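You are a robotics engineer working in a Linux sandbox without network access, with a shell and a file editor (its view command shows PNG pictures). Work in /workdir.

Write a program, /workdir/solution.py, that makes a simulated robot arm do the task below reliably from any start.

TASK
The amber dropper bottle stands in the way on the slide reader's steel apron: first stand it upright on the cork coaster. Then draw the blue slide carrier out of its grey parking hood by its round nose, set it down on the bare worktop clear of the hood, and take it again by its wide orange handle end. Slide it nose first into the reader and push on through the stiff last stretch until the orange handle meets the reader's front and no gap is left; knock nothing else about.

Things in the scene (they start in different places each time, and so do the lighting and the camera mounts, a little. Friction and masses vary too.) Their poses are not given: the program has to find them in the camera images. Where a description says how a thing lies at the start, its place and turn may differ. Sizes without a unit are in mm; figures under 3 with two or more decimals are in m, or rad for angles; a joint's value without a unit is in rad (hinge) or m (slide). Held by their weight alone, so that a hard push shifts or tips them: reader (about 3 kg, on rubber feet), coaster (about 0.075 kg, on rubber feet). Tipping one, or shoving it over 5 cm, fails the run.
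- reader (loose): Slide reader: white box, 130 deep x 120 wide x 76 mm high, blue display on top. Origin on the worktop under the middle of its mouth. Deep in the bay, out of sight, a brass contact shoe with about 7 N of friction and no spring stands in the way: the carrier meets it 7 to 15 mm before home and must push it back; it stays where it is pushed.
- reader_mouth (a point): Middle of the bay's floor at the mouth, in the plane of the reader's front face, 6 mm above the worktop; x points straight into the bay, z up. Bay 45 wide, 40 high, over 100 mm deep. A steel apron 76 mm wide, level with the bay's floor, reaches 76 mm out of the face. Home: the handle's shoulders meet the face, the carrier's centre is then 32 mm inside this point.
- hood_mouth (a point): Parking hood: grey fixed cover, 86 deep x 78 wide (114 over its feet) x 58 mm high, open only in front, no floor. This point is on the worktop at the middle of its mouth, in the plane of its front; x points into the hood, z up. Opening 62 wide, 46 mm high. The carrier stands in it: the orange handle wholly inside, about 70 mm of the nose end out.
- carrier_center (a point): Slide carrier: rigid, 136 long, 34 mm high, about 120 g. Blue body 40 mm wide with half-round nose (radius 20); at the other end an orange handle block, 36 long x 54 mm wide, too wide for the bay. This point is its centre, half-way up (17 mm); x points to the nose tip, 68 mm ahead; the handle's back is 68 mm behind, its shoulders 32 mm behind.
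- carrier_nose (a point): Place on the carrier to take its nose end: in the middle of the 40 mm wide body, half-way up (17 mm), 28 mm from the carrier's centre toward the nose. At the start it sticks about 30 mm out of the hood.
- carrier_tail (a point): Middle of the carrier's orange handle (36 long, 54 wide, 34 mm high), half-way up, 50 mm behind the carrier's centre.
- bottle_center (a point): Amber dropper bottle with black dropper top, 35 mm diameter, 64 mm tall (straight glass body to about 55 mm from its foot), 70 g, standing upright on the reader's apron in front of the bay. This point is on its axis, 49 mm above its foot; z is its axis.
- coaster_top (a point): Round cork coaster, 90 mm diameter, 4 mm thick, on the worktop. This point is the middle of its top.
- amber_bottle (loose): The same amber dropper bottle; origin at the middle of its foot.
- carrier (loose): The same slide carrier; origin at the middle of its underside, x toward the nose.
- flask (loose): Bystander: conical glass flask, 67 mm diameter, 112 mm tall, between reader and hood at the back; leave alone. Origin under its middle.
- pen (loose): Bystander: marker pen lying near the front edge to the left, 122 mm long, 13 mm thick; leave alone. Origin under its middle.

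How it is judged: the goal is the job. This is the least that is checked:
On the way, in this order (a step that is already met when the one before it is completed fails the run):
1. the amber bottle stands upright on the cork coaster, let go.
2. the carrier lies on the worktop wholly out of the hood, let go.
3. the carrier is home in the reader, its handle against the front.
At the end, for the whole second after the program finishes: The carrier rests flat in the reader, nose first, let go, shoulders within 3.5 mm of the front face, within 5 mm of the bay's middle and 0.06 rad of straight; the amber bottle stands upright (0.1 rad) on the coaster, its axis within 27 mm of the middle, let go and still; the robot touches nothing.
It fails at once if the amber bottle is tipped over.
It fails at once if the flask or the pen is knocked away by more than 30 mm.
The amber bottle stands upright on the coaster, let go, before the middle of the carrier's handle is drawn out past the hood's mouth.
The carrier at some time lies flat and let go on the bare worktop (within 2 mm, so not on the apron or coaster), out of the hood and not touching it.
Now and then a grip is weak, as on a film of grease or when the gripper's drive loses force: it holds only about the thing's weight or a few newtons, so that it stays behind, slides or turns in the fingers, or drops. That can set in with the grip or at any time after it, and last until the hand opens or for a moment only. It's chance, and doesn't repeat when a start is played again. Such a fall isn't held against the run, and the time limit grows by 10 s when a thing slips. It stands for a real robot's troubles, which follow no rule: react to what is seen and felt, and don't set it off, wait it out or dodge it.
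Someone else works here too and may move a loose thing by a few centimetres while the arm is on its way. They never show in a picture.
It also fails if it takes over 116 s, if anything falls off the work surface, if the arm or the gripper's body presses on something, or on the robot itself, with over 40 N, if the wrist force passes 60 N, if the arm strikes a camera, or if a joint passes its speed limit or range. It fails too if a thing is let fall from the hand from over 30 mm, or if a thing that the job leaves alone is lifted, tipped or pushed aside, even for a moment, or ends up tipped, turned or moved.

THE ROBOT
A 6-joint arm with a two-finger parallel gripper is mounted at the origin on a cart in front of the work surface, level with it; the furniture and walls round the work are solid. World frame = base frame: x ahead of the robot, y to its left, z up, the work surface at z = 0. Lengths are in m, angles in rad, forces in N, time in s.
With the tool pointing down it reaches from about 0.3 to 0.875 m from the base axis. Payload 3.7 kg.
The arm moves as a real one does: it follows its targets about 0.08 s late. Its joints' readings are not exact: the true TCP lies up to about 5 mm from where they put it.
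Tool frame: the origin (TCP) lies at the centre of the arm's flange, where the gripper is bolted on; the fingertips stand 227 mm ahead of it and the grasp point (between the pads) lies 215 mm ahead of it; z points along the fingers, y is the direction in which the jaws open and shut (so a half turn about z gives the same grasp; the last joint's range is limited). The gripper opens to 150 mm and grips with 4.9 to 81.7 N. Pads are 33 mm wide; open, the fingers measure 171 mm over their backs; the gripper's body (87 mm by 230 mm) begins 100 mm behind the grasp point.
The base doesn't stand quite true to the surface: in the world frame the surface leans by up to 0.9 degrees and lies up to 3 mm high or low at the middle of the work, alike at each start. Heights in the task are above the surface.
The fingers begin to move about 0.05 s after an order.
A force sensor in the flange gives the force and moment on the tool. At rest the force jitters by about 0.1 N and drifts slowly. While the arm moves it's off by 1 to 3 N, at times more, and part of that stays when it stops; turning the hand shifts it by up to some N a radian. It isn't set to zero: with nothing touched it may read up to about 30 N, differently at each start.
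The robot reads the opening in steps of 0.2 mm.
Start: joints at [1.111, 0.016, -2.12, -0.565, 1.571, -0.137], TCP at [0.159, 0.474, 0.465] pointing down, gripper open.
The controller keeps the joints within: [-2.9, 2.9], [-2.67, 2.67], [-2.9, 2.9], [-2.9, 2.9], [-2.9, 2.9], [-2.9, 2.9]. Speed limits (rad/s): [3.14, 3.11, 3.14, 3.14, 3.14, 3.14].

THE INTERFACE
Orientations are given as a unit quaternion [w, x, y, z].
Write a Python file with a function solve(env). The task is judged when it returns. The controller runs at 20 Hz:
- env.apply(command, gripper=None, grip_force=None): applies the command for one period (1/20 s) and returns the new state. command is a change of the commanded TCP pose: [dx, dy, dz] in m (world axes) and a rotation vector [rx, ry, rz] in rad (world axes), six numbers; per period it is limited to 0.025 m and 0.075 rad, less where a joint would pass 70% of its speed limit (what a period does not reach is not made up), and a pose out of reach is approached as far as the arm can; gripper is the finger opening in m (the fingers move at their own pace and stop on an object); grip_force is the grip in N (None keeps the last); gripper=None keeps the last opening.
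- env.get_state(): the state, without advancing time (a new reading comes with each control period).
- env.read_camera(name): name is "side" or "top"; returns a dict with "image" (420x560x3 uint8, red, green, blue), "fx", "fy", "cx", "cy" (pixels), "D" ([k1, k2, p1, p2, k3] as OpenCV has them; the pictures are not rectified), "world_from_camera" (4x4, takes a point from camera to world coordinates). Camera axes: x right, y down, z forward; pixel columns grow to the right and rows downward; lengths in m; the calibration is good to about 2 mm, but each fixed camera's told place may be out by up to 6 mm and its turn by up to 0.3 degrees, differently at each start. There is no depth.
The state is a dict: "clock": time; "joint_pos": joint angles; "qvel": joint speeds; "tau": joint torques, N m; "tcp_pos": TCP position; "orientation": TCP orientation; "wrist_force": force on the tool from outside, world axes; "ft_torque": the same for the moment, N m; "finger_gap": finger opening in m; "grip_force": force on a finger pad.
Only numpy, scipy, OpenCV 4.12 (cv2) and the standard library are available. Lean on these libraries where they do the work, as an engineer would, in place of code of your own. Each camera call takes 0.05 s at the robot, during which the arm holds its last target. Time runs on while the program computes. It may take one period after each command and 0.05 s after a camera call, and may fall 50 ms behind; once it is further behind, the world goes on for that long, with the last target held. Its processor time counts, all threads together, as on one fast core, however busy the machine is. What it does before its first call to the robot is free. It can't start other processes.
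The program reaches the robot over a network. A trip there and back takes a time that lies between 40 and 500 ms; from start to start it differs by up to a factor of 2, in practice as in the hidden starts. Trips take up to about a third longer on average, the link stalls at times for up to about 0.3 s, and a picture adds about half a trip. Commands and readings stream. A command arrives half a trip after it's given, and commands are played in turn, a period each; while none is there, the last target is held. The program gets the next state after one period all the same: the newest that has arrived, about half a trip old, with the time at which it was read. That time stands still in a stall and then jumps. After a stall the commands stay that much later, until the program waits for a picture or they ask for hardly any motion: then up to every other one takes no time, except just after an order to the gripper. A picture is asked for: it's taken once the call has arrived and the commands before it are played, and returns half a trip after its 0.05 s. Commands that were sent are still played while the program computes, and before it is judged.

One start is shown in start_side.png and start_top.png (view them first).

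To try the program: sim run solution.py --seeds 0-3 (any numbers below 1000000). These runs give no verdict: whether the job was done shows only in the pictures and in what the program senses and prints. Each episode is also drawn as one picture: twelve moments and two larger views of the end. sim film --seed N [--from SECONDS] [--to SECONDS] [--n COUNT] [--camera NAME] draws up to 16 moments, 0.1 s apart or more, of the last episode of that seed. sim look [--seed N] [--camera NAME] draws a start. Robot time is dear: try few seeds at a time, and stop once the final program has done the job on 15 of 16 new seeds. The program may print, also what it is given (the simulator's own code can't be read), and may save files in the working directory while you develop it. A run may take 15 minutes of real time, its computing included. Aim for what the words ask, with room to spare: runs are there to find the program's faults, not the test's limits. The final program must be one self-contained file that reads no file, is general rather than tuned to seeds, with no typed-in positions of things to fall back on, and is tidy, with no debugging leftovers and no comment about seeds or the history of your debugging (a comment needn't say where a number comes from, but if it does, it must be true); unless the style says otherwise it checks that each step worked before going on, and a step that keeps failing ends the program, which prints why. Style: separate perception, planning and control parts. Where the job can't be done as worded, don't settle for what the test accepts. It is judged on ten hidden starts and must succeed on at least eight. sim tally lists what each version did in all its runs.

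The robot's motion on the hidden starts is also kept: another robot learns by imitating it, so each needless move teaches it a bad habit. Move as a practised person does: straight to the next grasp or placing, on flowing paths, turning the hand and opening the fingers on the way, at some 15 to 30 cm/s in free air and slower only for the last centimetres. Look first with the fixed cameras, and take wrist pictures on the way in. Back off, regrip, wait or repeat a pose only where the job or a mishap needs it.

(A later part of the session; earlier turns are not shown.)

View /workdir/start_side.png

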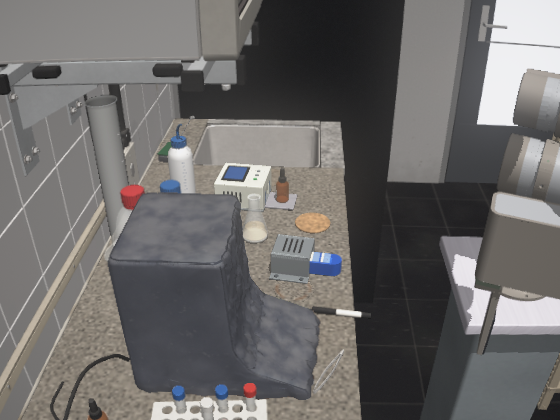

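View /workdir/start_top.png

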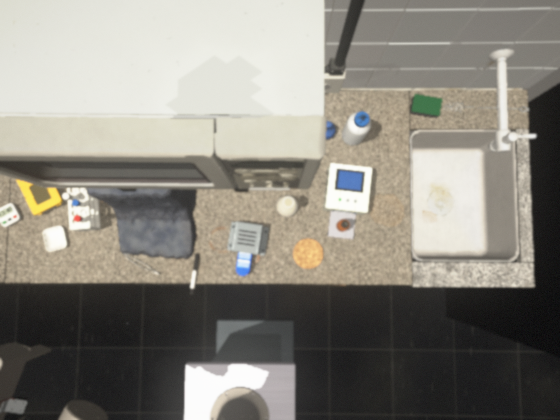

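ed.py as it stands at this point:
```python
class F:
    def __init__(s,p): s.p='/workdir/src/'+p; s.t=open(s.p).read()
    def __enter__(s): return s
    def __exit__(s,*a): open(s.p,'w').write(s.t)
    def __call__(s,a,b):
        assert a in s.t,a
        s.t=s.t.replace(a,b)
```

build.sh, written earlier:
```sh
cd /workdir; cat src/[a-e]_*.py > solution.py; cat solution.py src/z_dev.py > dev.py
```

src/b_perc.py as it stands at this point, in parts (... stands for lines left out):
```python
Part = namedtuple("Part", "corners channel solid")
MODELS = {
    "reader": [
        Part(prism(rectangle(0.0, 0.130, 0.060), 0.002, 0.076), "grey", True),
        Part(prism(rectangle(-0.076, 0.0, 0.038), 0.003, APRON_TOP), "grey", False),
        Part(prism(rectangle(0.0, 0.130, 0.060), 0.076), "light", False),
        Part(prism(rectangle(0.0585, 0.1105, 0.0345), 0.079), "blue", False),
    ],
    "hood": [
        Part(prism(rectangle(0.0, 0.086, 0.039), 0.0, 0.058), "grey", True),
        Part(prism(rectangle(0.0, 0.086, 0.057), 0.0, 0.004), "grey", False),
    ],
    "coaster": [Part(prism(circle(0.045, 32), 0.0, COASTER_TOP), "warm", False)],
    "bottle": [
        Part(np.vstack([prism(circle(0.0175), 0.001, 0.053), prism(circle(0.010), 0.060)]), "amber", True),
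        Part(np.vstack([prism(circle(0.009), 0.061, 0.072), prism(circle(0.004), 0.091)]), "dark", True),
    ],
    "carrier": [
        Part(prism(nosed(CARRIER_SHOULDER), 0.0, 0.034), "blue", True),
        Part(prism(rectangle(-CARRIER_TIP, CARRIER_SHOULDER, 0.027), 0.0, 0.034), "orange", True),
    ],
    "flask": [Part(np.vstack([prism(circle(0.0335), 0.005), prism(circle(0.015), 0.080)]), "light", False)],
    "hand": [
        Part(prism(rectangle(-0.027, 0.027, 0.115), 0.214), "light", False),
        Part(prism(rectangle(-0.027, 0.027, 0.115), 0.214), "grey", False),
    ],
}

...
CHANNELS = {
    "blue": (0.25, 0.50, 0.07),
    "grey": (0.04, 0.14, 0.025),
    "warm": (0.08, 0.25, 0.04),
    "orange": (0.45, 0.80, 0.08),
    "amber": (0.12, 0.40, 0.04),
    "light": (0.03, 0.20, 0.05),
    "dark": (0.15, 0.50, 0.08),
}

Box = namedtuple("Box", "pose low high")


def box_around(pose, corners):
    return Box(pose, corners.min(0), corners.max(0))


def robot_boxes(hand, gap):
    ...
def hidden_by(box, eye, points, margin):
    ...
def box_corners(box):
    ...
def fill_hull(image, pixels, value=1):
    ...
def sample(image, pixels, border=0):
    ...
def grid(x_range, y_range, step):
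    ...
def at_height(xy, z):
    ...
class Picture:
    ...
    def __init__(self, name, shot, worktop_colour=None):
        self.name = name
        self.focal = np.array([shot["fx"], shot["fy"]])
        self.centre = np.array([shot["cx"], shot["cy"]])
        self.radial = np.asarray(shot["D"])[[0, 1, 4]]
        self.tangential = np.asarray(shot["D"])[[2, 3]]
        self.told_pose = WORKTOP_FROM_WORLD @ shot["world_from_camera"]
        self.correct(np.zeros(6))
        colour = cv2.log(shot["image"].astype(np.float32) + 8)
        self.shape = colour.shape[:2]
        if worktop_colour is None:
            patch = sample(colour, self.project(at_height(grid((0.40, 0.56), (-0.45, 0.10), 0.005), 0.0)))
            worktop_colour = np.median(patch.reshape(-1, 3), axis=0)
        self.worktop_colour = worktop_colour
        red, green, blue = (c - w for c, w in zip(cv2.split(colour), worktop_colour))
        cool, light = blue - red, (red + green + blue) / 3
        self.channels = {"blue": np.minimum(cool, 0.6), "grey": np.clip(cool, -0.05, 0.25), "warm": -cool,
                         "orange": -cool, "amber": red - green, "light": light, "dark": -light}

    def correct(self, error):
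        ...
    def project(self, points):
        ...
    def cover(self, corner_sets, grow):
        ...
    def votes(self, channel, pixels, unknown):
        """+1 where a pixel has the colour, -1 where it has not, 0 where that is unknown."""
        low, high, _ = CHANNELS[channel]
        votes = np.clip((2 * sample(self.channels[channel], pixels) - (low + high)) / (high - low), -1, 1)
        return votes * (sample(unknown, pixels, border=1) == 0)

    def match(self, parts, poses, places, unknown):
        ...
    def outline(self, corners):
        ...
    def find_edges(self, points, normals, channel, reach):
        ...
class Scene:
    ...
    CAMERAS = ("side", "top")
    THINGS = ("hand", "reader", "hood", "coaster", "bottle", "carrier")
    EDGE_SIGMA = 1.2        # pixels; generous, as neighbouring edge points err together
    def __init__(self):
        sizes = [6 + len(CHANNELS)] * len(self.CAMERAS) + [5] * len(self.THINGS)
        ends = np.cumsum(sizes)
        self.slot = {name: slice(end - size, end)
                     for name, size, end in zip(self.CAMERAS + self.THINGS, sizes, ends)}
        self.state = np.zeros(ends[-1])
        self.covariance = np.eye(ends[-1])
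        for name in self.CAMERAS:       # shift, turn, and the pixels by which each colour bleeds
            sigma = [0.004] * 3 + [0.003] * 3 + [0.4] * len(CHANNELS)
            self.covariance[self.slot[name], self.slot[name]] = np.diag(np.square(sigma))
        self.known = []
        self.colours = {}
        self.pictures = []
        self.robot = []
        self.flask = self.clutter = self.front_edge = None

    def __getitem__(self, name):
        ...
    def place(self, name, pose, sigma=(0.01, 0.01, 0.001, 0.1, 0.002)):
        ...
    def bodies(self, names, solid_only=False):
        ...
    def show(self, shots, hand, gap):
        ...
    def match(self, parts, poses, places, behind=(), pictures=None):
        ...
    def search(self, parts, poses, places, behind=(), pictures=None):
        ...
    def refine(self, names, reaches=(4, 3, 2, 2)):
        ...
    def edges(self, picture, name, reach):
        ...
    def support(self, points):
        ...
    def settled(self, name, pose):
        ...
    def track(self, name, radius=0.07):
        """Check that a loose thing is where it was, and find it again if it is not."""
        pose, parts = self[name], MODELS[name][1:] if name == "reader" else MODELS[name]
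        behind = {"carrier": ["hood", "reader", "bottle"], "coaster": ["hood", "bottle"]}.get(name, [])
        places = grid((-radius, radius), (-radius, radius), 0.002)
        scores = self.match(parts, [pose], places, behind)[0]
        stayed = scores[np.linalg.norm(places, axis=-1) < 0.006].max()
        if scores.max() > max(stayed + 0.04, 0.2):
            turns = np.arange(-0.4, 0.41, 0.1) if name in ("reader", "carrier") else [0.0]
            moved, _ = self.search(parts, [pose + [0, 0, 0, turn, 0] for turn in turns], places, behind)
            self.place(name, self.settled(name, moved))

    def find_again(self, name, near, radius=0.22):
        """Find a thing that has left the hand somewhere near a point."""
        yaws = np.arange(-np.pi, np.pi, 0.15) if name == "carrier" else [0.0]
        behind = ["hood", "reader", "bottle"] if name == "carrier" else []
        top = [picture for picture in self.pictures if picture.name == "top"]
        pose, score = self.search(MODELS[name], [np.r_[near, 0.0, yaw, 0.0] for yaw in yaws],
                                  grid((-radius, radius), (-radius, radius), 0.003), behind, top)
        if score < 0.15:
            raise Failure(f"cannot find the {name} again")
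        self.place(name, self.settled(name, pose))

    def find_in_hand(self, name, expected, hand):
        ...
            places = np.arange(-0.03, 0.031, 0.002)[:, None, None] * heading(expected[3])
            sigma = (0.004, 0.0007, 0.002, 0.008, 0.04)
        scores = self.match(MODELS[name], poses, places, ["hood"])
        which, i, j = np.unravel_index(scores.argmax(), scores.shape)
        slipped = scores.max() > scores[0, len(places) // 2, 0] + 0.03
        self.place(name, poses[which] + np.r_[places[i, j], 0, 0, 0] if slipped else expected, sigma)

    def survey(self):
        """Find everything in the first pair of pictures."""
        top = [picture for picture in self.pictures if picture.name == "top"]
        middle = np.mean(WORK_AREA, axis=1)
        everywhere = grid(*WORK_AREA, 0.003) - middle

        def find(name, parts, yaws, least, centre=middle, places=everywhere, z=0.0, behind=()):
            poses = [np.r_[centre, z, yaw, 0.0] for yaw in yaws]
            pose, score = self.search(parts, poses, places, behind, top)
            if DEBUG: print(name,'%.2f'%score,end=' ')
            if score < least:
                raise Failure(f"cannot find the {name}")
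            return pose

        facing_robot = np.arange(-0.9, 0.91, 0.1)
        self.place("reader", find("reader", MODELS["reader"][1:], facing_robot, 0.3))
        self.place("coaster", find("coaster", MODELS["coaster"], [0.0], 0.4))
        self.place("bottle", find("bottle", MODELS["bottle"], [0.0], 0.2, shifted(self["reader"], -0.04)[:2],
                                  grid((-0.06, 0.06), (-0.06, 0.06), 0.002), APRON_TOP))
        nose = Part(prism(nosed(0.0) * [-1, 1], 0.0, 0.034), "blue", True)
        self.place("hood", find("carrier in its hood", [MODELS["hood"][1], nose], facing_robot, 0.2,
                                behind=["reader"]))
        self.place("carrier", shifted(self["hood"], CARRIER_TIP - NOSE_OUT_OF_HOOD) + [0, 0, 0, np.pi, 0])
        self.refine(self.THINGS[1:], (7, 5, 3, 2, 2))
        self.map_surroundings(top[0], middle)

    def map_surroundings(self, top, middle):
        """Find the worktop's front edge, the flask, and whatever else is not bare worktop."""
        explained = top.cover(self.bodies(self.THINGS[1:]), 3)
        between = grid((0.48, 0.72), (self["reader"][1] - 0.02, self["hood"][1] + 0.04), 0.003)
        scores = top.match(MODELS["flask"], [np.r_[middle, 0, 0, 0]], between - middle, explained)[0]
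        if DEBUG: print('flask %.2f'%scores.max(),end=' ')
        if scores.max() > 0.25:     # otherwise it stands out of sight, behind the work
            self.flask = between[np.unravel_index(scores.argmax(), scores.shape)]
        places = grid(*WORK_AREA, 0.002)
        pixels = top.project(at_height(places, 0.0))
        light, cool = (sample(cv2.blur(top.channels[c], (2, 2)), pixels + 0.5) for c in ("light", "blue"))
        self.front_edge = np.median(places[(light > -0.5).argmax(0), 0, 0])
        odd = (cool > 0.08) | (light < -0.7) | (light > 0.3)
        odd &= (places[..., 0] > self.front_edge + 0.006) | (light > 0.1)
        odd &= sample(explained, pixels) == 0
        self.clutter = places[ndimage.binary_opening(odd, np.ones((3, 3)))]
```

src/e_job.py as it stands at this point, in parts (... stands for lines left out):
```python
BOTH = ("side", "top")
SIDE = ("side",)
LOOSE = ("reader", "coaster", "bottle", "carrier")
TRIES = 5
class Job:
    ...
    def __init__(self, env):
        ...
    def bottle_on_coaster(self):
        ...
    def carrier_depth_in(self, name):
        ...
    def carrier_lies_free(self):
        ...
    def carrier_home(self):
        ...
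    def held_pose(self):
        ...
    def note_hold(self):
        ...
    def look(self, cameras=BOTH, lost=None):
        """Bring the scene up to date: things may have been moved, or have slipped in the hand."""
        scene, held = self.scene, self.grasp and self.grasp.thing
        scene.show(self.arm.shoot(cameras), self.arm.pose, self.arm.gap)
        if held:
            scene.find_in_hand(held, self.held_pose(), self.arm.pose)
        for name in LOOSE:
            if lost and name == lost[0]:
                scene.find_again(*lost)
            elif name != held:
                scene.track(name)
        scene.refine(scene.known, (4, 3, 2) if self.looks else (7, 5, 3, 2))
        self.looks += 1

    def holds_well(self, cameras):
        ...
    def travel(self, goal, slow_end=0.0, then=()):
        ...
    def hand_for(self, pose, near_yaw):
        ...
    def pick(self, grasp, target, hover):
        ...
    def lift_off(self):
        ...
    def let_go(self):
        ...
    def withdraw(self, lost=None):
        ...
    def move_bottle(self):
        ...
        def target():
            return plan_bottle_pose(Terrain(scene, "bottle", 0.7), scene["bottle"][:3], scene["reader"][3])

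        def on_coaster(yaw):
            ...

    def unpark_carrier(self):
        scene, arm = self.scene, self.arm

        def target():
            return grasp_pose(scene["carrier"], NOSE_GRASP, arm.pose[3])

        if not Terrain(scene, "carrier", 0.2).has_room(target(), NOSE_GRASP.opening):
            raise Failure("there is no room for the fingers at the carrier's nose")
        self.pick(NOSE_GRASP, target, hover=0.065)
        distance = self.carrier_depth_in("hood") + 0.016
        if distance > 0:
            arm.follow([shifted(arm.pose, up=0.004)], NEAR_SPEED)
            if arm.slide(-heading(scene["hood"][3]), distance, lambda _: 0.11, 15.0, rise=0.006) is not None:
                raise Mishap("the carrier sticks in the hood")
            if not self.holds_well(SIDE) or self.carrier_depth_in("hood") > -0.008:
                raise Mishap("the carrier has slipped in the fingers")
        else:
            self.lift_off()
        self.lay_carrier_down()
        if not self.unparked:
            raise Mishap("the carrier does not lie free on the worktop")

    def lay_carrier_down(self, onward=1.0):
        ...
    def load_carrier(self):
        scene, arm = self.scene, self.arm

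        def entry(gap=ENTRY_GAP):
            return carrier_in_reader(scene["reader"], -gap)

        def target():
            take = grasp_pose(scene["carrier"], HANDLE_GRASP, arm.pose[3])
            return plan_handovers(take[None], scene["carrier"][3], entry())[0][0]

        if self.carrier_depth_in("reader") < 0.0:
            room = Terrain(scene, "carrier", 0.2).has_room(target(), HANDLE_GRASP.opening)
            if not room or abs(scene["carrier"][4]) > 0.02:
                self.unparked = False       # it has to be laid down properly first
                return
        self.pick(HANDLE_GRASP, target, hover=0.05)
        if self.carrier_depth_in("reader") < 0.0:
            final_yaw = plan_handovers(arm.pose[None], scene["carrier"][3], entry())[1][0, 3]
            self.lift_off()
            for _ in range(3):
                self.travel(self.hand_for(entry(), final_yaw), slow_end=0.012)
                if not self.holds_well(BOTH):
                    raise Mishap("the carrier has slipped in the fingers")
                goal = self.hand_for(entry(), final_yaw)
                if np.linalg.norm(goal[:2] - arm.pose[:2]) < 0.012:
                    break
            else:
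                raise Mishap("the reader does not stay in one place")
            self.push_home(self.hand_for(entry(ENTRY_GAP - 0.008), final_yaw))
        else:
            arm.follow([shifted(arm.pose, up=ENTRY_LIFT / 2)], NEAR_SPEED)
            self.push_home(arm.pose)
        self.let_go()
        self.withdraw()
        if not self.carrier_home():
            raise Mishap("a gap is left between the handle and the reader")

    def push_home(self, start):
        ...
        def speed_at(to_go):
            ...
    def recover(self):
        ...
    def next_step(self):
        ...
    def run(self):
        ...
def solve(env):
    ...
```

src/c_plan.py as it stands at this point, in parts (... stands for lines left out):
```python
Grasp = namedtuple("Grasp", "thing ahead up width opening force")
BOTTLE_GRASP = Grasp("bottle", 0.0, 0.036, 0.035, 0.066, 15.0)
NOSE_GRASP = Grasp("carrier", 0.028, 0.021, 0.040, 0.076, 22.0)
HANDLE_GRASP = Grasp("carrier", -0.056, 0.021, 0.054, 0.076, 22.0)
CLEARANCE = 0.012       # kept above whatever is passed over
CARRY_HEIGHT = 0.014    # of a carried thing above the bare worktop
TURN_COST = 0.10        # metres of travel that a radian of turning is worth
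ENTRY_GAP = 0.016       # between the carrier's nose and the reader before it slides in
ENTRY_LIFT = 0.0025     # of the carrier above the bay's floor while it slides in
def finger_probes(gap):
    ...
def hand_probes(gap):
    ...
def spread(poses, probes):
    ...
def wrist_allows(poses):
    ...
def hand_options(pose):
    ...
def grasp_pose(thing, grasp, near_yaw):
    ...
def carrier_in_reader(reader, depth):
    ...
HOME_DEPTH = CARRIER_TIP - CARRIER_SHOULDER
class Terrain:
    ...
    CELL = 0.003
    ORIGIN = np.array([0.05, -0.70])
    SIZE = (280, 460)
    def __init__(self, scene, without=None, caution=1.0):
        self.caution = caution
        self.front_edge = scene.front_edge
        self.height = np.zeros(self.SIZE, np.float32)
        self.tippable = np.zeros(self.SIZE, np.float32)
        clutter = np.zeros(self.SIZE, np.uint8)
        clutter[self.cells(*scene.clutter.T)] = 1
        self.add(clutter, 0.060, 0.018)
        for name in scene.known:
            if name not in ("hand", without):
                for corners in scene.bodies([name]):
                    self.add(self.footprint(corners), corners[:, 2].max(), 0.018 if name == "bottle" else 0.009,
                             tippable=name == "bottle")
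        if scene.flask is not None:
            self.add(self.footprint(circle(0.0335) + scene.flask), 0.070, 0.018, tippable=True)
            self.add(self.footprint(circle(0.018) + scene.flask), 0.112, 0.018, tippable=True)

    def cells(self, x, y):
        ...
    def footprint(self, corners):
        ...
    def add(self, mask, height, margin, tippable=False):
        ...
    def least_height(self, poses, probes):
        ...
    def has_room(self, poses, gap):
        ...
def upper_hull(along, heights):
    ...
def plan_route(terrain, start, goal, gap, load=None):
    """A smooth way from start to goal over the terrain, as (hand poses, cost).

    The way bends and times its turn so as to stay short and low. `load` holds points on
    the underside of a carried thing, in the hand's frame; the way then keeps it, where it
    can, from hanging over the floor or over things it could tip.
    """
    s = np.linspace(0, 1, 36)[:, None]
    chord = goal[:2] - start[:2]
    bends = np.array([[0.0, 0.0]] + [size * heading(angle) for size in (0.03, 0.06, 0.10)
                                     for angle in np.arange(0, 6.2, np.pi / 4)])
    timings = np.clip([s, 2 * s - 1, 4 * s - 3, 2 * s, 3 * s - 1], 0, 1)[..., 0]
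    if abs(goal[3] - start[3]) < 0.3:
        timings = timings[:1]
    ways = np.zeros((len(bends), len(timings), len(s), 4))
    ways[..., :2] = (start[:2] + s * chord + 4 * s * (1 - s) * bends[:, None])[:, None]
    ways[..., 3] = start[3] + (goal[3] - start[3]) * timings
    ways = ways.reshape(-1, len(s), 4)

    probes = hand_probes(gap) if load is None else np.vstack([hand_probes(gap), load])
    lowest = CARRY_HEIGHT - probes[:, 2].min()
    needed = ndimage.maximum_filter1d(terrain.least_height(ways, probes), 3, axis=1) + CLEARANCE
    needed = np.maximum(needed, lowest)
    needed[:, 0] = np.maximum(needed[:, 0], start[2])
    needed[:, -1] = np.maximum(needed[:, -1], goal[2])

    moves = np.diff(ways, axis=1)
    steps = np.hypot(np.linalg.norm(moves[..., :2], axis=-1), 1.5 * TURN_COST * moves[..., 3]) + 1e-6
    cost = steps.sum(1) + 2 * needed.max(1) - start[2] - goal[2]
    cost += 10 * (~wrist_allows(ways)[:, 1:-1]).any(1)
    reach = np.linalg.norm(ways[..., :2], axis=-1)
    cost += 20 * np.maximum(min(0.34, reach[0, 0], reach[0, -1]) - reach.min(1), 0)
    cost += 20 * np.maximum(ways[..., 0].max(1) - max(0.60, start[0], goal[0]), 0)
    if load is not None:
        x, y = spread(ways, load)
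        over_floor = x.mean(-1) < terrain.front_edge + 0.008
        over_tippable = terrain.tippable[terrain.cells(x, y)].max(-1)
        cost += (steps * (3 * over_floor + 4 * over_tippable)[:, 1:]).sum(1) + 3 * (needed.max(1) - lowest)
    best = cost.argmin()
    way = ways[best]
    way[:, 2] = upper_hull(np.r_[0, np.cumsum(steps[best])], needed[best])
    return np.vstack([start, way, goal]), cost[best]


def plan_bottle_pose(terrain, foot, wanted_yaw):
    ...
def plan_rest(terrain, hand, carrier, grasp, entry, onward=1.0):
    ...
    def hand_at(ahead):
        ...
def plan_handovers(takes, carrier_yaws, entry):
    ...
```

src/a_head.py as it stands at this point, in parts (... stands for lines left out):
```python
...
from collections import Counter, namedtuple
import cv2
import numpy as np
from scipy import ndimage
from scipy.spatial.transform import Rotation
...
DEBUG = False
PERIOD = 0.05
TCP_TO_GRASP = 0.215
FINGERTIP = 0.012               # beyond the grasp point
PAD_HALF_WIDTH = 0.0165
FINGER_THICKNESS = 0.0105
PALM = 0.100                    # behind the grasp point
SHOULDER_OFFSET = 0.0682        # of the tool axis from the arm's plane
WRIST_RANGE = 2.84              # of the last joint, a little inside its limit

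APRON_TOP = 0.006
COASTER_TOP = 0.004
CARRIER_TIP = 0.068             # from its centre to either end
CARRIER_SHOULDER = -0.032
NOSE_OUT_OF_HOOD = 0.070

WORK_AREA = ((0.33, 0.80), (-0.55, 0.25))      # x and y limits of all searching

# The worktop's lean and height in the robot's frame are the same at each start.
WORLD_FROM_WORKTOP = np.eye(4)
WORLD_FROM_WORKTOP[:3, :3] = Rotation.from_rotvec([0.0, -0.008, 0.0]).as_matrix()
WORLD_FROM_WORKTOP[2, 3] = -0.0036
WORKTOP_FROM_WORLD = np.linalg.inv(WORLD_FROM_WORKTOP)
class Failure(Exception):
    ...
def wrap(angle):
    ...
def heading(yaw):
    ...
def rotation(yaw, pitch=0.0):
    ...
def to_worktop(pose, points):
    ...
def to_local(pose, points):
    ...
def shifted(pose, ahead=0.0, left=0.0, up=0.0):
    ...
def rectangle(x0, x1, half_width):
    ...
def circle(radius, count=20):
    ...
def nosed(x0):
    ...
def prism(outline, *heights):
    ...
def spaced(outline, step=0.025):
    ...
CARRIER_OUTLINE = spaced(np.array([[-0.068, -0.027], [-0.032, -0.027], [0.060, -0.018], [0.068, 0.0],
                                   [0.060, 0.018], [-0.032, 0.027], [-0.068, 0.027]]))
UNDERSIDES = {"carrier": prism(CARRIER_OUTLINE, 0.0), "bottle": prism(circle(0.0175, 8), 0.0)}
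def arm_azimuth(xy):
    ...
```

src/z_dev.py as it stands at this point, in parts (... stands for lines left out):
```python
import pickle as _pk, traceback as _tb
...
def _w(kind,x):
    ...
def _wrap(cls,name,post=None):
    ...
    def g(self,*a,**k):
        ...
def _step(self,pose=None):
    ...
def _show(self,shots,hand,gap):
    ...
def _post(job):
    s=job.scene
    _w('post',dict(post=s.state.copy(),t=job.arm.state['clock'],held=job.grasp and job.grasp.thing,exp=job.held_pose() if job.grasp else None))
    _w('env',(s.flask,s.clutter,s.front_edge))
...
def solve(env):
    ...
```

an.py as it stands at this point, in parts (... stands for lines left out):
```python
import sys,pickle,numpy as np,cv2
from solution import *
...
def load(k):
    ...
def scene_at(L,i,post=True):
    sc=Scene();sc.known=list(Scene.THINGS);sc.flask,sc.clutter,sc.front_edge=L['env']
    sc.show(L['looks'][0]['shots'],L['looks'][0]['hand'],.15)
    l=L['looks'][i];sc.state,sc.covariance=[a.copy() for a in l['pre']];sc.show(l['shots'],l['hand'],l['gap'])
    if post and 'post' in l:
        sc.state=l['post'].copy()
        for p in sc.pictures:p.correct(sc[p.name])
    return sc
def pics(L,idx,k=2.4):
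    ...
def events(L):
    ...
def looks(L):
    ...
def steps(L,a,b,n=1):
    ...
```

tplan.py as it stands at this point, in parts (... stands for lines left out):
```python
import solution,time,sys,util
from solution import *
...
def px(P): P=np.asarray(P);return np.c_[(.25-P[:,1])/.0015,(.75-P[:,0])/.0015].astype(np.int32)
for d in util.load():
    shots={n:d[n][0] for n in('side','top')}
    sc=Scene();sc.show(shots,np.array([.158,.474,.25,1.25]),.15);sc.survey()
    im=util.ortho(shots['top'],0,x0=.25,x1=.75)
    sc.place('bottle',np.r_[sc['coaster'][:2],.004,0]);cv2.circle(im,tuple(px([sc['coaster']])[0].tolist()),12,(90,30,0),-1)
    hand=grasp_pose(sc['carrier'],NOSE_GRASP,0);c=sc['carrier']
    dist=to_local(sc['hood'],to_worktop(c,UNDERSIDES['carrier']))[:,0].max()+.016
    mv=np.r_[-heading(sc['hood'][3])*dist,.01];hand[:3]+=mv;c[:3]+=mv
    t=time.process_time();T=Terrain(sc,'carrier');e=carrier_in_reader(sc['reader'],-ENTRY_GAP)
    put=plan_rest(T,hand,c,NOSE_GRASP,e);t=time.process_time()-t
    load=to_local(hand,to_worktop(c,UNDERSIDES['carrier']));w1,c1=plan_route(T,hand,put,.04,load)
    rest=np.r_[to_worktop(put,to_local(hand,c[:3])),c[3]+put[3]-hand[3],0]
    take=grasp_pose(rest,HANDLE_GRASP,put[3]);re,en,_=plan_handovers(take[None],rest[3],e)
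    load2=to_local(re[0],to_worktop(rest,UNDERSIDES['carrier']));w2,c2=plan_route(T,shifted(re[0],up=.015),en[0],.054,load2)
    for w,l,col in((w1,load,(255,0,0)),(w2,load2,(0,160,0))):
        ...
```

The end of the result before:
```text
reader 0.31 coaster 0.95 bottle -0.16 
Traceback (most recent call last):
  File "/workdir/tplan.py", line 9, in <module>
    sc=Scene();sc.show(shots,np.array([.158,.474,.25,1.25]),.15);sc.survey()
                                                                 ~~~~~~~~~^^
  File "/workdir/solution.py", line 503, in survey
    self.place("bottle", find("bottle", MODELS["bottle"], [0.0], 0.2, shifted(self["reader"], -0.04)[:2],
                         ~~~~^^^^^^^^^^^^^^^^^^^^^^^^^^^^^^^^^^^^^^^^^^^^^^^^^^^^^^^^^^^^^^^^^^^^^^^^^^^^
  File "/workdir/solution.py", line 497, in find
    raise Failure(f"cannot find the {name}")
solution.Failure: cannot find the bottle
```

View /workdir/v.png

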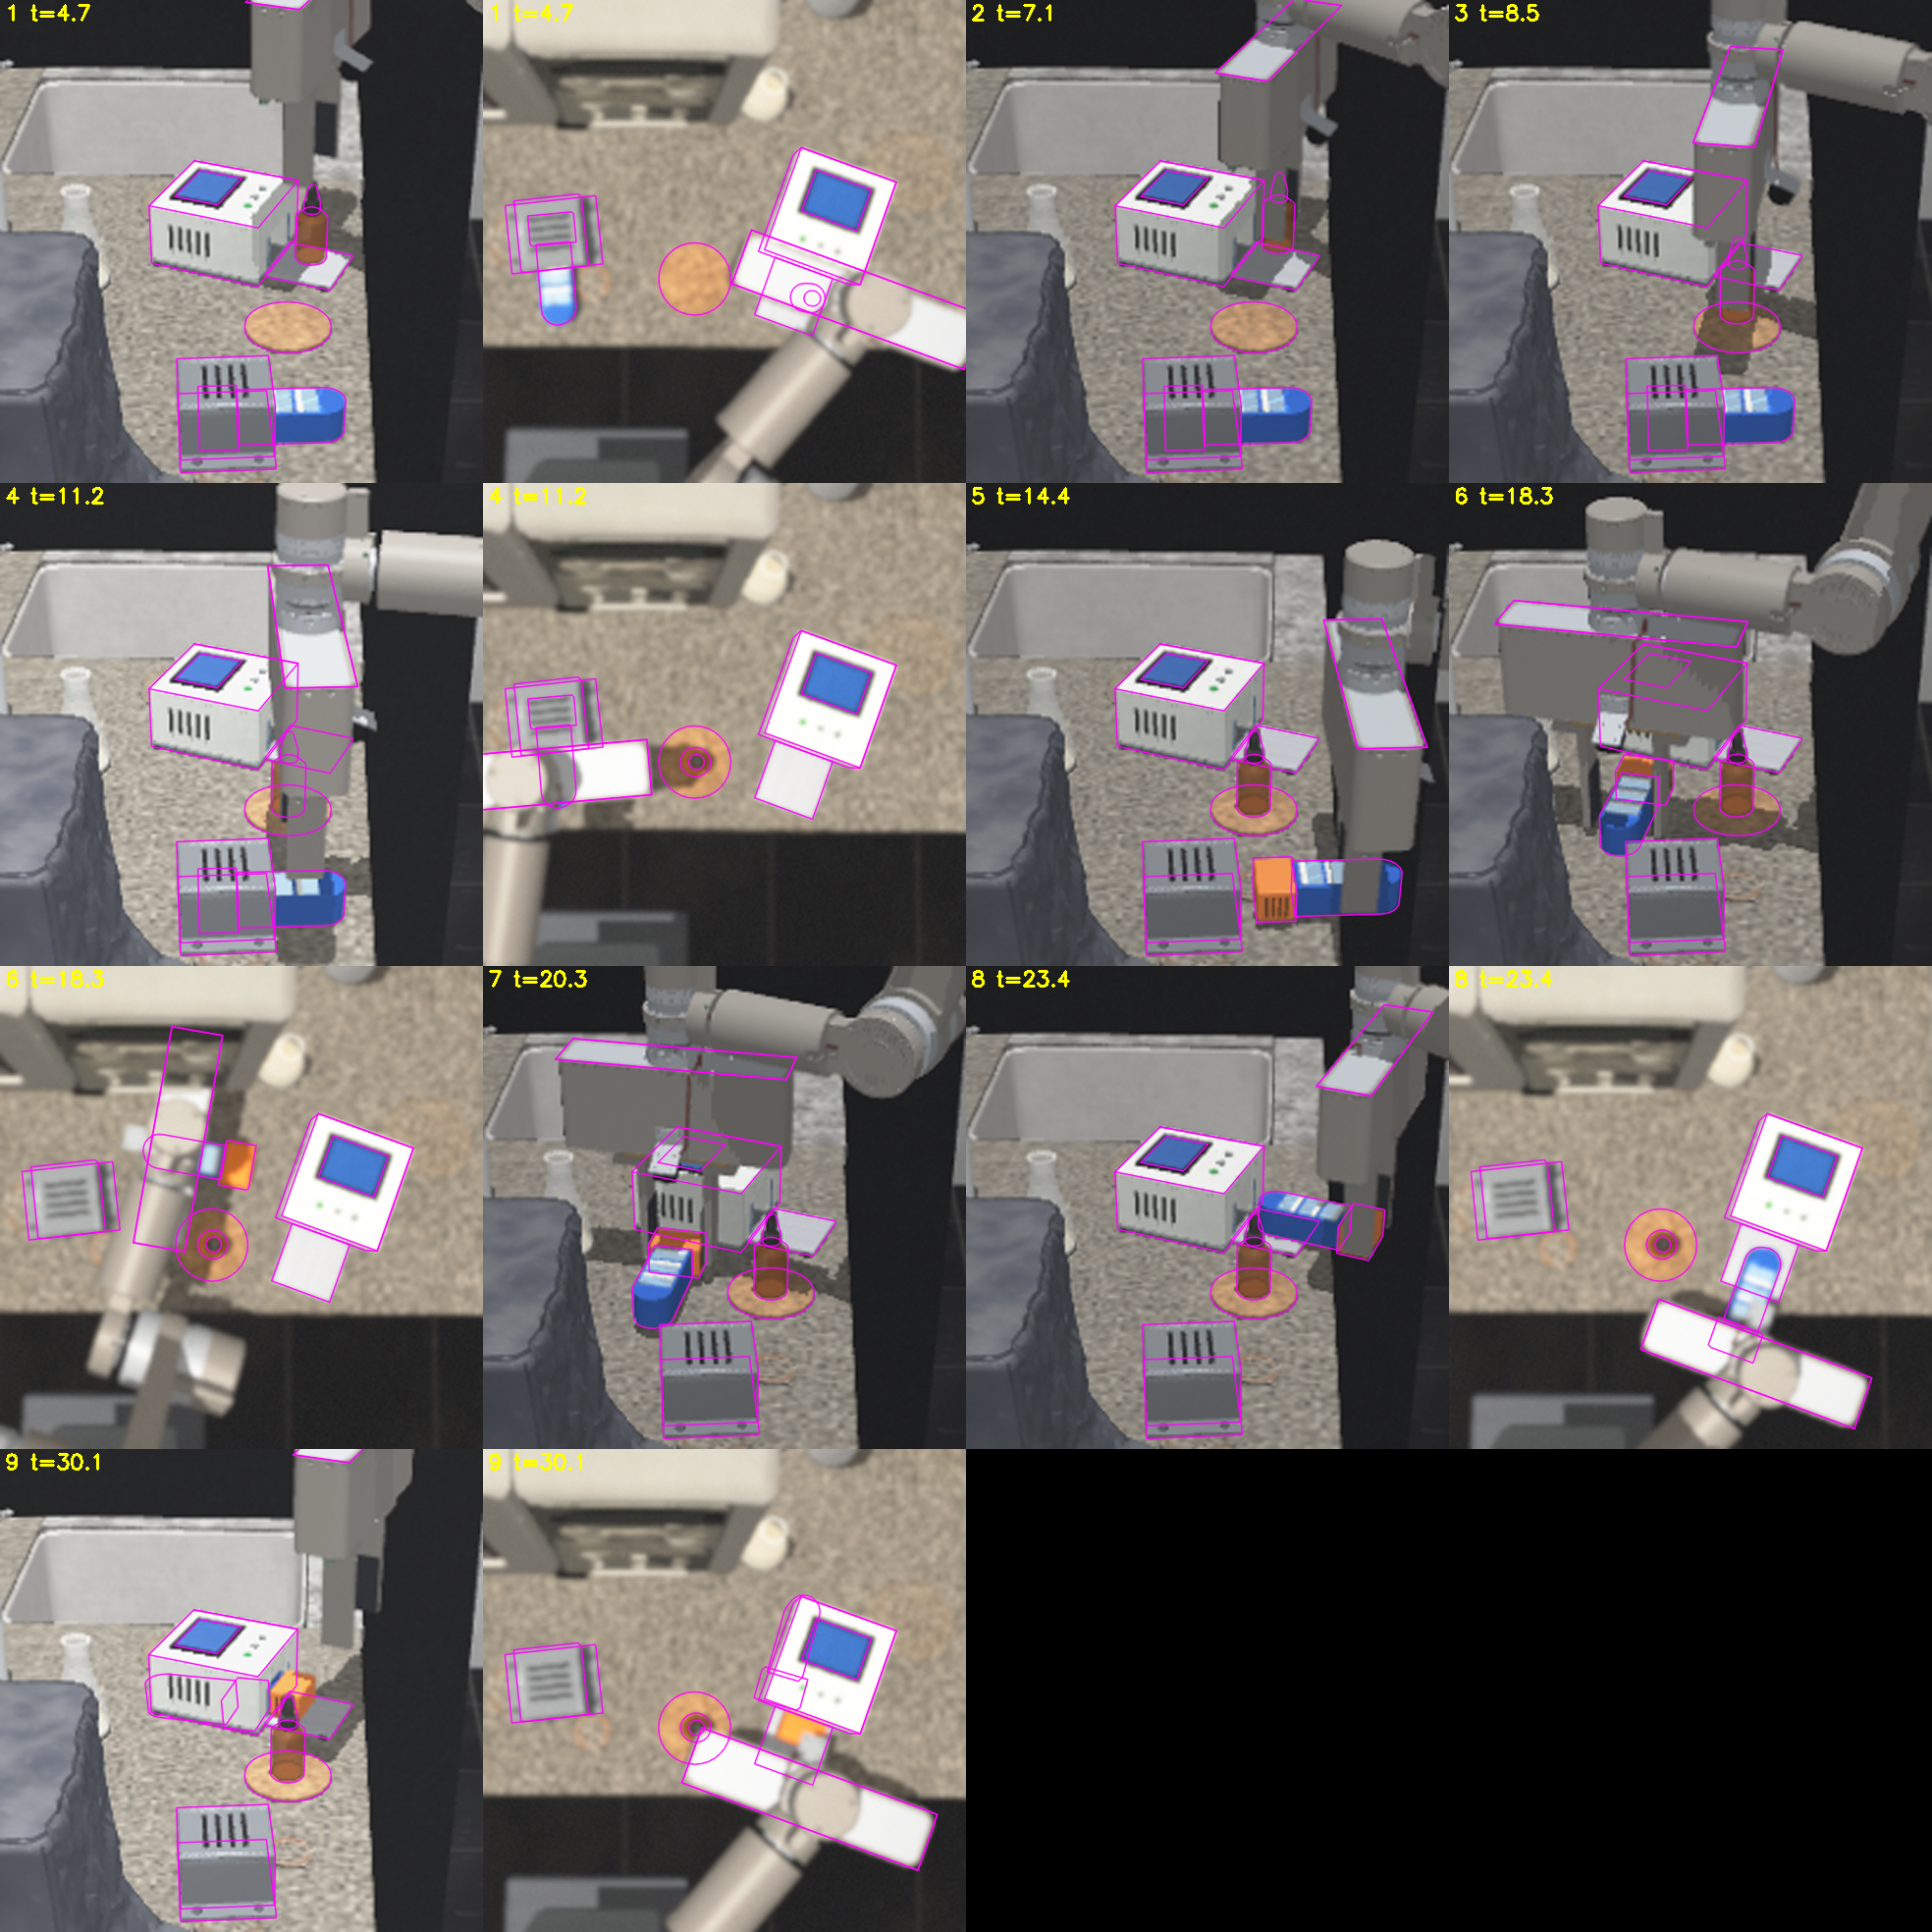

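```bash
cd /workdir; python3 - <<'E'
from ed import F
with F('b_perc.py') as r:
    i=r.t.index("        scores = []\n");j=r.t.index("    def outline")
    r.t=r.t[:i]+'''        scores = []
        for pose, pose_outlines in zip(poses, outlines):
            labels = np.zeros((2 * reach + 1,) * 2, np.uint8)
            depths = [part.solid * np.linalg.norm(to_worktop(pose, part.corners.mean(0)) - self.eye) for part in parts]
            for k in np.argsort(-np.array(depths), kind="stable"):      # far to near, then the patches
                fill_hull(labels, pose_outlines[k] + reach, list(votes).index(parts[k].channel) + 1)
            rim = ((cv2.dilate(labels, None, iterations=3) > 0) & (labels == 0)).astype(np.float32)
            total = 0.0
            for label, vote in enumerate(votes.values(), 1):
                inside = (labels == label).astype(np.float32)
                total += cv2.matchTemplate(vote, inside, cv2.TM_CCORR)
                total -= cv2.matchTemplate(np.maximum(vote, 0), rim, cv2.TM_CCORR) * float(0.6 * inside.sum() / rim.sum())
            scores.append(sample(total / np.count_nonzero(labels), spots - corner))
        return np.array(scores)

'''+r.t[j:]
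    r('MODELS[name][1:] if name == "reader" else MODELS[name]','MODELS[name]')
    r('MODELS["reader"][1:]','MODELS["reader"]')
    r("if score < least:","if score < -1:")
E
sh build.sh; rm v.png; OMP_NUM_THREADS=1 python3 tplan.py
```

View /workdir/v.png

```text
reader 0.70 coaster 0.96 bottle -0.05 carrier in its hood 0.78 flask 0.01 z 14 17 flip 0 c 0.2 0.3 t0.17
reader 0.72 coaster 0.94 bottle -0.00 carrier in its hood 0.68 flask 0.36 z 14 17 flip -3 c 0.3 0.4 t0.16
reader 0.68 coaster 0.95 bottle -0.06 carrier in its hood 0.68 flask 0.00 z 14 17 flip 0 c 0.3 0.3 t0.17
reader 0.69 coaster 0.83 bottle -0.11 carrier in its hood 0.68 flask 0.00 z 16 17 flip 0 c 0.3 0.3 t0.14
reader 0.67 coaster 0.68 bottle -0.04 carrier in its hood 0.74 flask 0.00 z 14 17 flip 0 c 0.2 0.4 t0.15
reader 0.72 coaster 0.92 bottle -0.06 carrier in its hood 0.63 flask 0.55 z 14 17 flip 0 c 0.3 0.4 t0.18
reader 0.68 coaster 0.91 bottle -0.04 carrier in its hood 0.81 flask 0.46 z 14 67 flip -3 c 0.2 0.7 t0.15
reader 0.63 coaster 0.88 bottle -0.20 carrier in its hood 0.73 flask 0.00 z 14 17 flip 0 c 0.3 0.5 t0.14
reader 0.70 coaster 0.92 bottle -0.14 carrier in its hood 0.68 flask 0.00 z 14 17 flip 0 c 0.3 0.3 t0.14
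reader 0.68 coaster 0.92 bottle -0.27 carrier in its hood 0.74 flask 0.10 z 72 18 flip 0 c 0.8 0.1 t0.14
reader 0.66 coaster 0.94 bottle 0.04 carrier in its hood 0.69 flask 0.20 z 16 17 flip 3 c 0.3 0.4 t0.16
reader 0.68 coaster 0.92 bottle -0.22 carrier in its hood 0.39 flask 0.65 z 14 97 flip 0 c 0.2 0.8 t0.17
reader 0.68 coaster 0.92 bottle -0.30 carrier in its hood 0.69 flask 0.00 z 14 87 flip 0 c 0.2 0.8 t0.16
reader 0.73 coaster 0.91 bottle -0.09 carrier in its hood 0.73 flask 0.56 z 106 18 flip 0 c 1.4 0.3 t0.18
reader 0.69 coaster 0.90 bottle -0.08 carrier in its hood 0.74 flask 0.00 z 14 17 flip 0 c 0.3 0.3 t0.19
reader 0.61 coaster 0.94 bottle 0.01 carrier in its hood 0.76 flask 0.00 z 69 17 flip 0 c 0.7 0.3 t0.16
```

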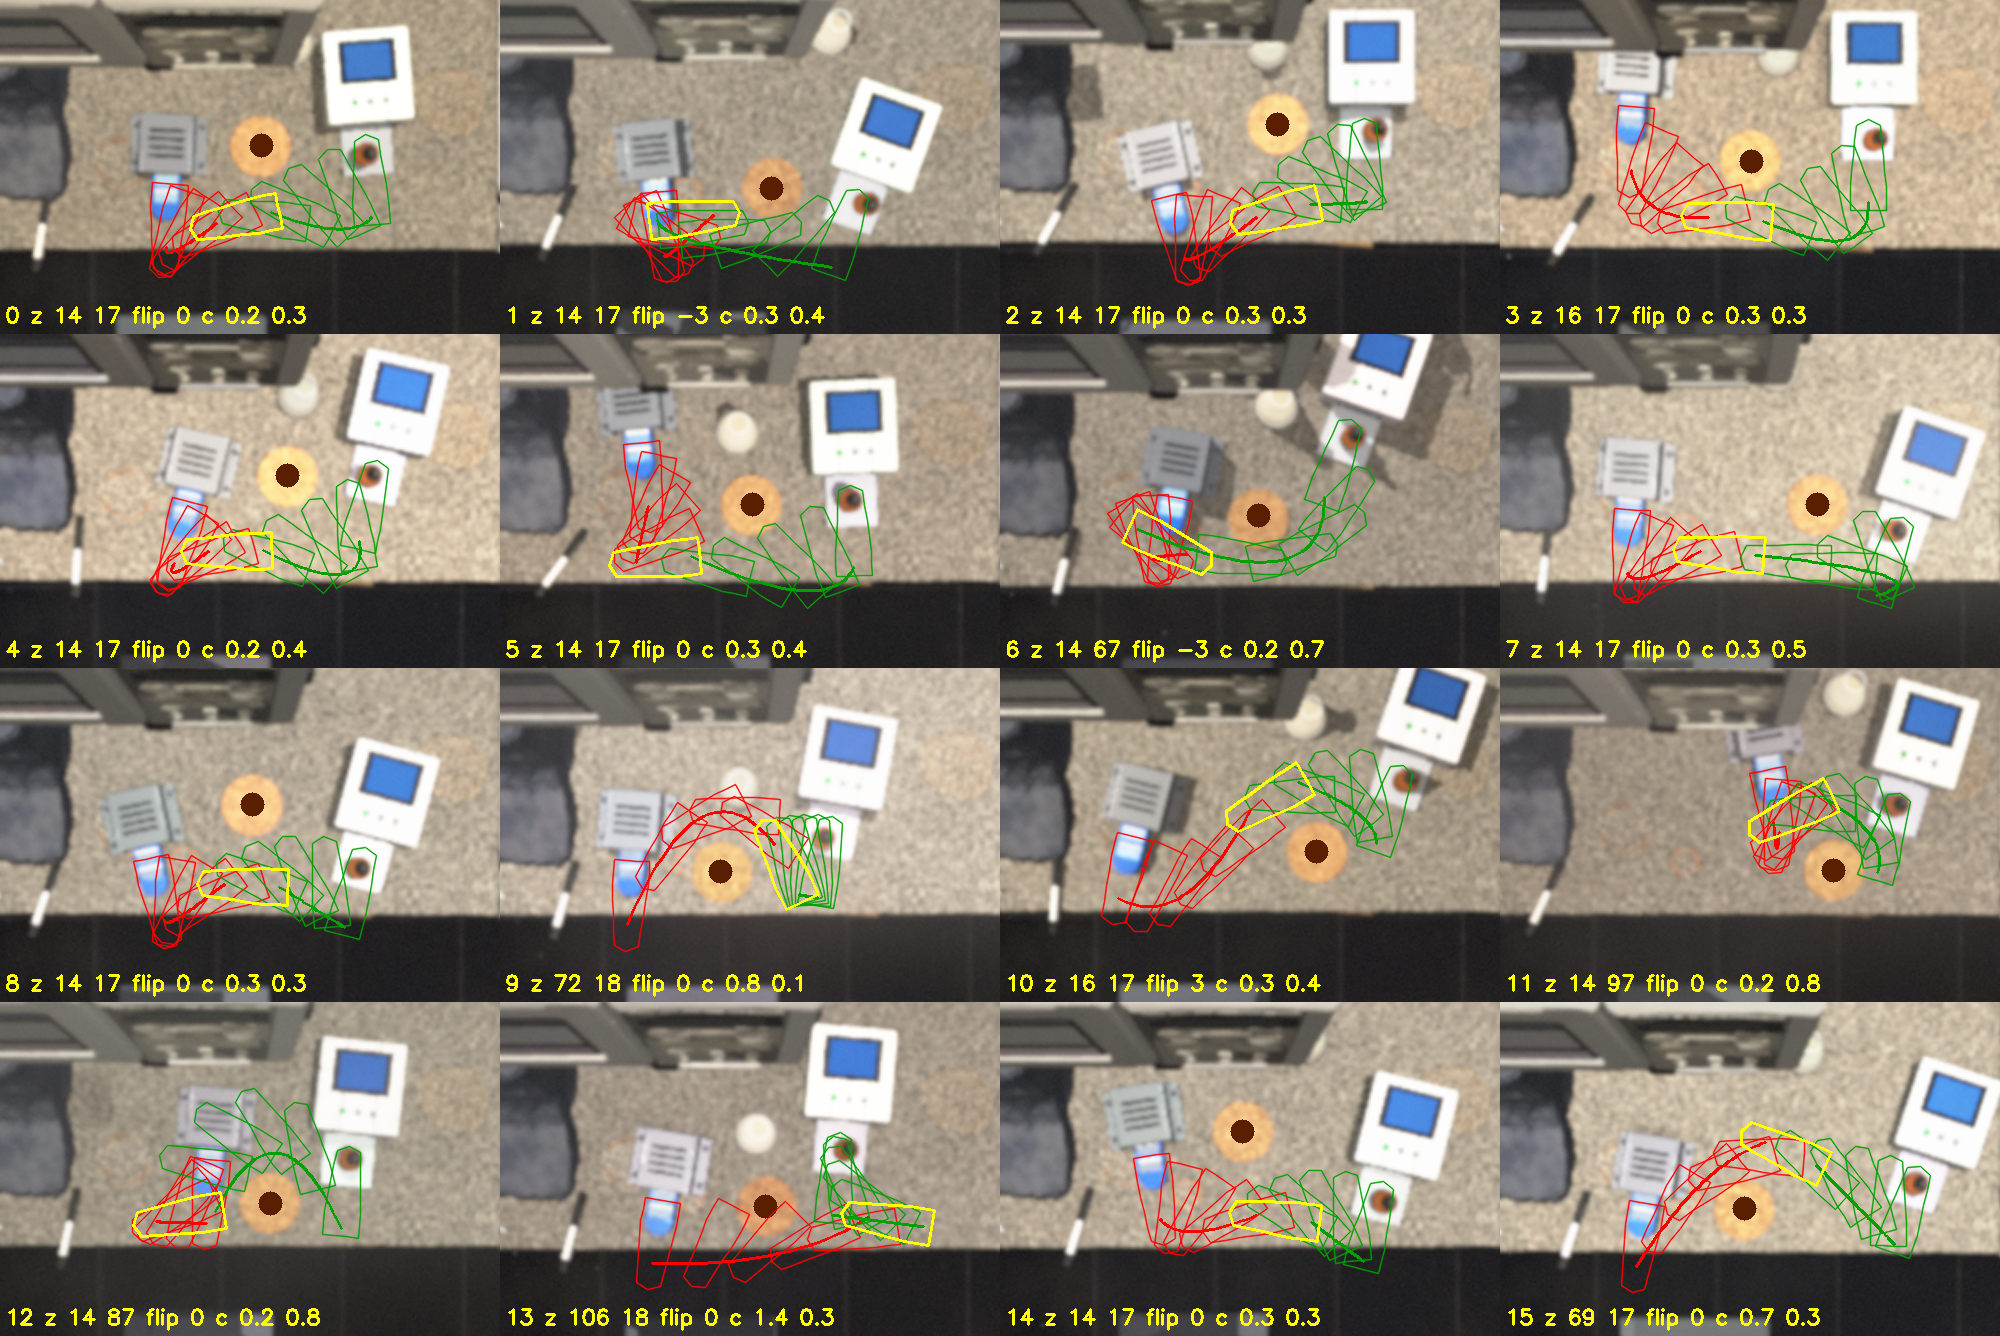

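```bash
cd /workdir; python3 - <<'E'
from ed import F
with F('b_perc.py') as r:
    r('''[Part(np.vstack([prism(circle(0.0335), 0.005), prism(circle(0.015), 0.080)]), "light", False)]''','''[Part(prism(circle(0.026), 0.025), "pale", False)]''')
    r('''    "dark": (0.15''','''    "pale": (0.06, 0.16, 0.05),\n    "dark": (0.15''')
    r('''"light": light, "dark"''','''"light": light, "pale": light + cool, "dark"''')
    r('''"""+1 where a pixel has the colour, -1 where it has not, 0 where that is unknown."""''','''"""1 where a pixel has the colour, -0.5 where it has not, 0 where that is unknown."""''')
    r('''votes = np.clip((2 * sample(self.channels[channel], pixels) - (low + high)) / (high - low), -1, 1)''','''votes = 1.5 * np.clip((sample(self.channels[channel], pixels) - low) / (high - low), 0, 1) - 0.5''')
    i=r.t.index("    def survey");
    r.t=r.t[:i]+'''    def survey(self):
        """Find everything in the first pair of pictures."""
        top = [picture for picture in self.pictures if picture.name == "top"]
        middle = np.mean(WORK_AREA, axis=1)
        everywhere = grid(*WORK_AREA, 0.003) - middle

        def find(name, parts, yaws, behind=()):
            pose, score = self.search(parts, [np.r_[middle, 0.0, yaw, 0.0] for yaw in yaws], everywhere, behind, top)
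            if DEBUG: print(name,'%.2f'%score,end=' ')
            if score < SEEN:
                raise Failure(f"cannot find the {name}")
            return pose

        facing_robot = np.arange(-0.9, 0.91, 0.1)
        self.place("reader", find("reader", MODELS["reader"], facing_robot))
        self.place("coaster", find("coaster", MODELS["coaster"], [0.0]))
        nose = Part(prism(nosed(0.0) * [-1, 1], 0.0, 0.034), "blue", True)
        self.place("hood", find("carrier in its hood", [MODELS["hood"][1], nose], facing_robot, ["reader"]))
        self.place("carrier", shifted(self["hood"], CARRIER_TIP - NOSE_OUT_OF_HOOD) + [0, 0, 0, np.pi, 0])
        self.refine(["reader", "coaster", "hood", "carrier"], (7, 5, 3))
        self.find_again("bottle", shifted(self["reader"], -0.04)[:2], 0.06)
        self.refine(self.THINGS[1:], (3, 2))
        self.map_surroundings(top[0], middle)

    def map_surroundings(self, top, middle):
        """Find the worktop's front edge, the flask, and whatever else is not bare worktop."""
        explained = top.cover(self.bodies(self.THINGS[1:]), 3)
        between = grid((0.48, 0.72), (self["reader"][1] - 0.02, self["hood"][1] + 0.04), 0.003)
        scores = top.match(MODELS["flask"], [np.r_[middle, 0, 0, 0]], between - middle, explained)[0]
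        if DEBUG: print('flask %.2f'%scores.max(),end=' ')
        flask = between[np.unravel_index(scores.argmax(), scores.shape)]
        places = grid(*WORK_AREA, 0.002)
        pixels = top.project(at_height(places, 0.0))
        light, cool = (sample(cv2.blur(top.channels[c], (2, 2)), pixels + 0.5) for c in ("light", "blue"))
        edge = np.median(places[(light > -0.5).argmax(0), 0, 0])
        odd = (cool > 0.08) | (light < -1.0) | ((light < -0.5) & (cool > 0.04)) | (light + cool > 0.17)
        odd &= (places[..., 0] > edge + 0.006) | (light > 0.1)
        odd &= sample(explained, pixels) == 0
        self.mapped = Surroundings(edge, places[ndimage.binary_opening(odd, np.ones((3, 3)))],
                                   flask if scores.max() > SEEN else None)
        self.hood_when_mapped = self["hood"][:2]

    def surroundings(self):
        """The map, shifted by what the cameras' calibration has changed since; the hood is fixed."""
        edge, clutter, flask = self.mapped
        shift = self["hood"][:2] - self.hood_when_mapped
        return Surroundings(edge + shift[0], clutter + shift, None if flask is None else flask + shift)
'''
    r("self.flask = self.clutter = self.front_edge = None","self.mapped = self.hood_when_mapped = None")
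    r('''Box = namedtuple("Box", "pose low high")''','''SEEN = 0.15     # least match score for a thing to count as seen

Box = namedtuple("Box", "pose low high")
Surroundings = namedtuple("Surroundings", "front_edge clutter flask")   # no flask: it is out of sight at the back''')
    r("max(stayed + 0.04, 0.2)","max(stayed + 0.04, SEEN)")
    r('''        top = [picture for picture in self.pictures if picture.name == "top"]
        pose, score = self.search(MODELS[name], [np.r_[near, 0.0, yaw, 0.0] for yaw in yaws],
                                  grid((-radius, radius), (-radius, radius), 0.003), behind, top)
        if score < 0.15:
            raise Failure(f"cannot find the {name} again")''','''        pose, score = self.search(MODELS[name], [np.r_[near, APRON_TOP / 2, yaw, 0.0] for yaw in yaws],
                                  grid((-radius, radius), (-radius, radius), 0.003), behind)
        if DEBUG: print(name,'%.2f'%score,end=' ')
        if score < SEEN:
            raise Failure(f"cannot find the {name}")''')
    r('''    def find_again(self, name, near, radius=0.22):
        """Find a thing that has left the hand somewhere near a point."""''','''    def find_near(self, name, near, radius=0.20):
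        """Find bottle or carrier somewhere near a point."""''')
    r("find_again","find_near")
with F('c_plan.py') as r:
    r('''        self.front_edge = scene.front_edge
''','''        self.front_edge, clutter, flask = scene.surroundings()
''')
    r('''        clutter = np.zeros(self.SIZE, np.uint8)
        clutter[self.cells(*scene.clutter.T)] = 1
        self.add(clutter, 0.060, 0.018)
''','''        if caution > 0:             # clutter may be a mere shadow
            mask = np.zeros(self.SIZE, np.uint8)
            mask[self.cells(*clutter.T)] = 1
            self.add(mask, FLASK_HEIGHT, 0.018)
''')
    r("scene.flask","flask")
    r("0.112, 0.018, tippable","FLASK_HEIGHT, 0.018, tippable")
    r('''    if load is not None:
        x, y''','''    under_shelf = (ways[..., 0] > SHELF_FRONT) & (ways[..., 1] > SHELF_END)
    cost += 10 * (under_shelf.any(1) & (needed.max(1) > SHELF_HEADROOM))
    if load is not None:
        x, y''')
    r('''slides in


def''','''slides in

# The wall shelf over the back left of the worktop limits how high the hand may go there.
SHELF_FRONT, SHELF_END, SHELF_HEADROOM = 0.535, -0.13, 0.115


def''')
with F('a_head.py') as r: r("NOSE_OUT_OF_HOOD = 0.070\n","NOSE_OUT_OF_HOOD = 0.070\nFLASK_HEIGHT = 0.112\n")
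with F('e_job.py') as r:
    r("find_again","find_near")
    r('"carrier", 0.2)','"carrier", caution=0.0)')
    r('Terrain(scene, "bottle", 0.7)','Terrain(scene, "bottle", caution=0.7)')
with F('z_dev.py') as r: r("(s.flask,s.clutter,s.front_edge)","(tuple(s.mapped),s.hood_when_mapped)")
s=open('an.py').read().replace("sc.flask,sc.clutter,sc.front_edge=L['env']","sc.mapped,sc.hood_when_mapped=L['env']");open('an.py','w').write(s)
s=open('tplan.py').read().replace("    for w,l,col in","    im[...,2][cv2.resize(T.height[int((.25-.05)/.003):int((.75-.05)/.003),int(.2/.003):int(.95/.003)][::-1,::-1],im.shape[1::-1])>.1]=255\n    for w,l,col in");open('tplan.py','w').write(s)
E
sh build.sh; rm v.png; OMP_NUM_THREADS=1 python3 tplan.py
```

View /workdir/v.png

```text
reader 0.75 coaster 0.96 carrier in its hood 0.81 bottle 0.41 flask 0.10 z 14 17 flip 0 c 0.2 0.3 t0.13
reader 0.77 coaster 0.95 carrier in its hood 0.73 bottle 0.70 flask 0.69 z 14 17 flip -3 c 0.3 0.4 t0.16
reader 0.74 coaster 0.96 carrier in its hood 0.73 bottle 0.34 flask 0.44 z 14 17 flip 0 c 0.3 0.3 t0.16
reader 0.75 coaster 0.86 carrier in its hood 0.71 bottle 0.19 flask 0.50 z 14 17 flip 0 c 0.2 0.4 t0.15
reader 0.74 coaster 0.76 carrier in its hood 0.78 bottle 0.53 flask 0.69 z 14 17 flip 0 c 0.2 0.4 t0.15
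reader 0.77 coaster 0.93 carrier in its hood 0.69 bottle 0.36 flask 0.82 z 16 17 flip 0 c 0.3 0.3 t0.17
reader 0.75 coaster 0.92 carrier in its hood 0.83 bottle 0.20 flask 0.82 z 14 67 flip -3 c 0.2 0.7 t0.15
reader 0.71 coaster 0.91 carrier in its hood 0.77 bottle 0.42 flask 0.00 z 14 17 flip 0 c 0.3 0.5 t0.15
reader 0.76 coaster 0.93 carrier in its hood 0.74 bottle 0.39 flask 0.00 z 14 17 flip 0 c 0.3 0.3 t0.13
reader 0.75 coaster 0.93 carrier in its hood 0.78 bottle 0.47 flask 0.90 z 106 18 flip 0 c 1.3 0.3 t0.15
reader 0.72 coaster 0.95 carrier in its hood 0.74 bottle 0.82 flask 0.63 z 16 17 flip 0 c 0.5 0.4 t0.17
reader 0.74 coaster 0.93 carrier in its hood 0.53 bottle 0.04 
Traceback (most recent call last):
  File "/workdir/tplan.py", line 9, in <module>
    sc=Scene();sc.show(shots,np.array([.158,.474,.25,1.25]),.15);sc.survey()
                                                                 ~~~~~~~~~^^
  File "/workdir/solution.py", line 511, in survey
    self.find_near("bottle", shifted(self["reader"], -0.04)[:2], 0.06)
    ~~~~~~~~~~~~~~^^^^^^^^^^^^^^^^^^^^^^^^^^^^^^^^^^^^^^^^^^^^^^^^^^^^
  File "/workdir/solution.py", line 472, in find_near
    raise Failure(f"cannot find the {name}")
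solution.Failure: cannot find the bottle
```

```text
The path /workdir/v.png does not exist. Please provide a valid path.
```

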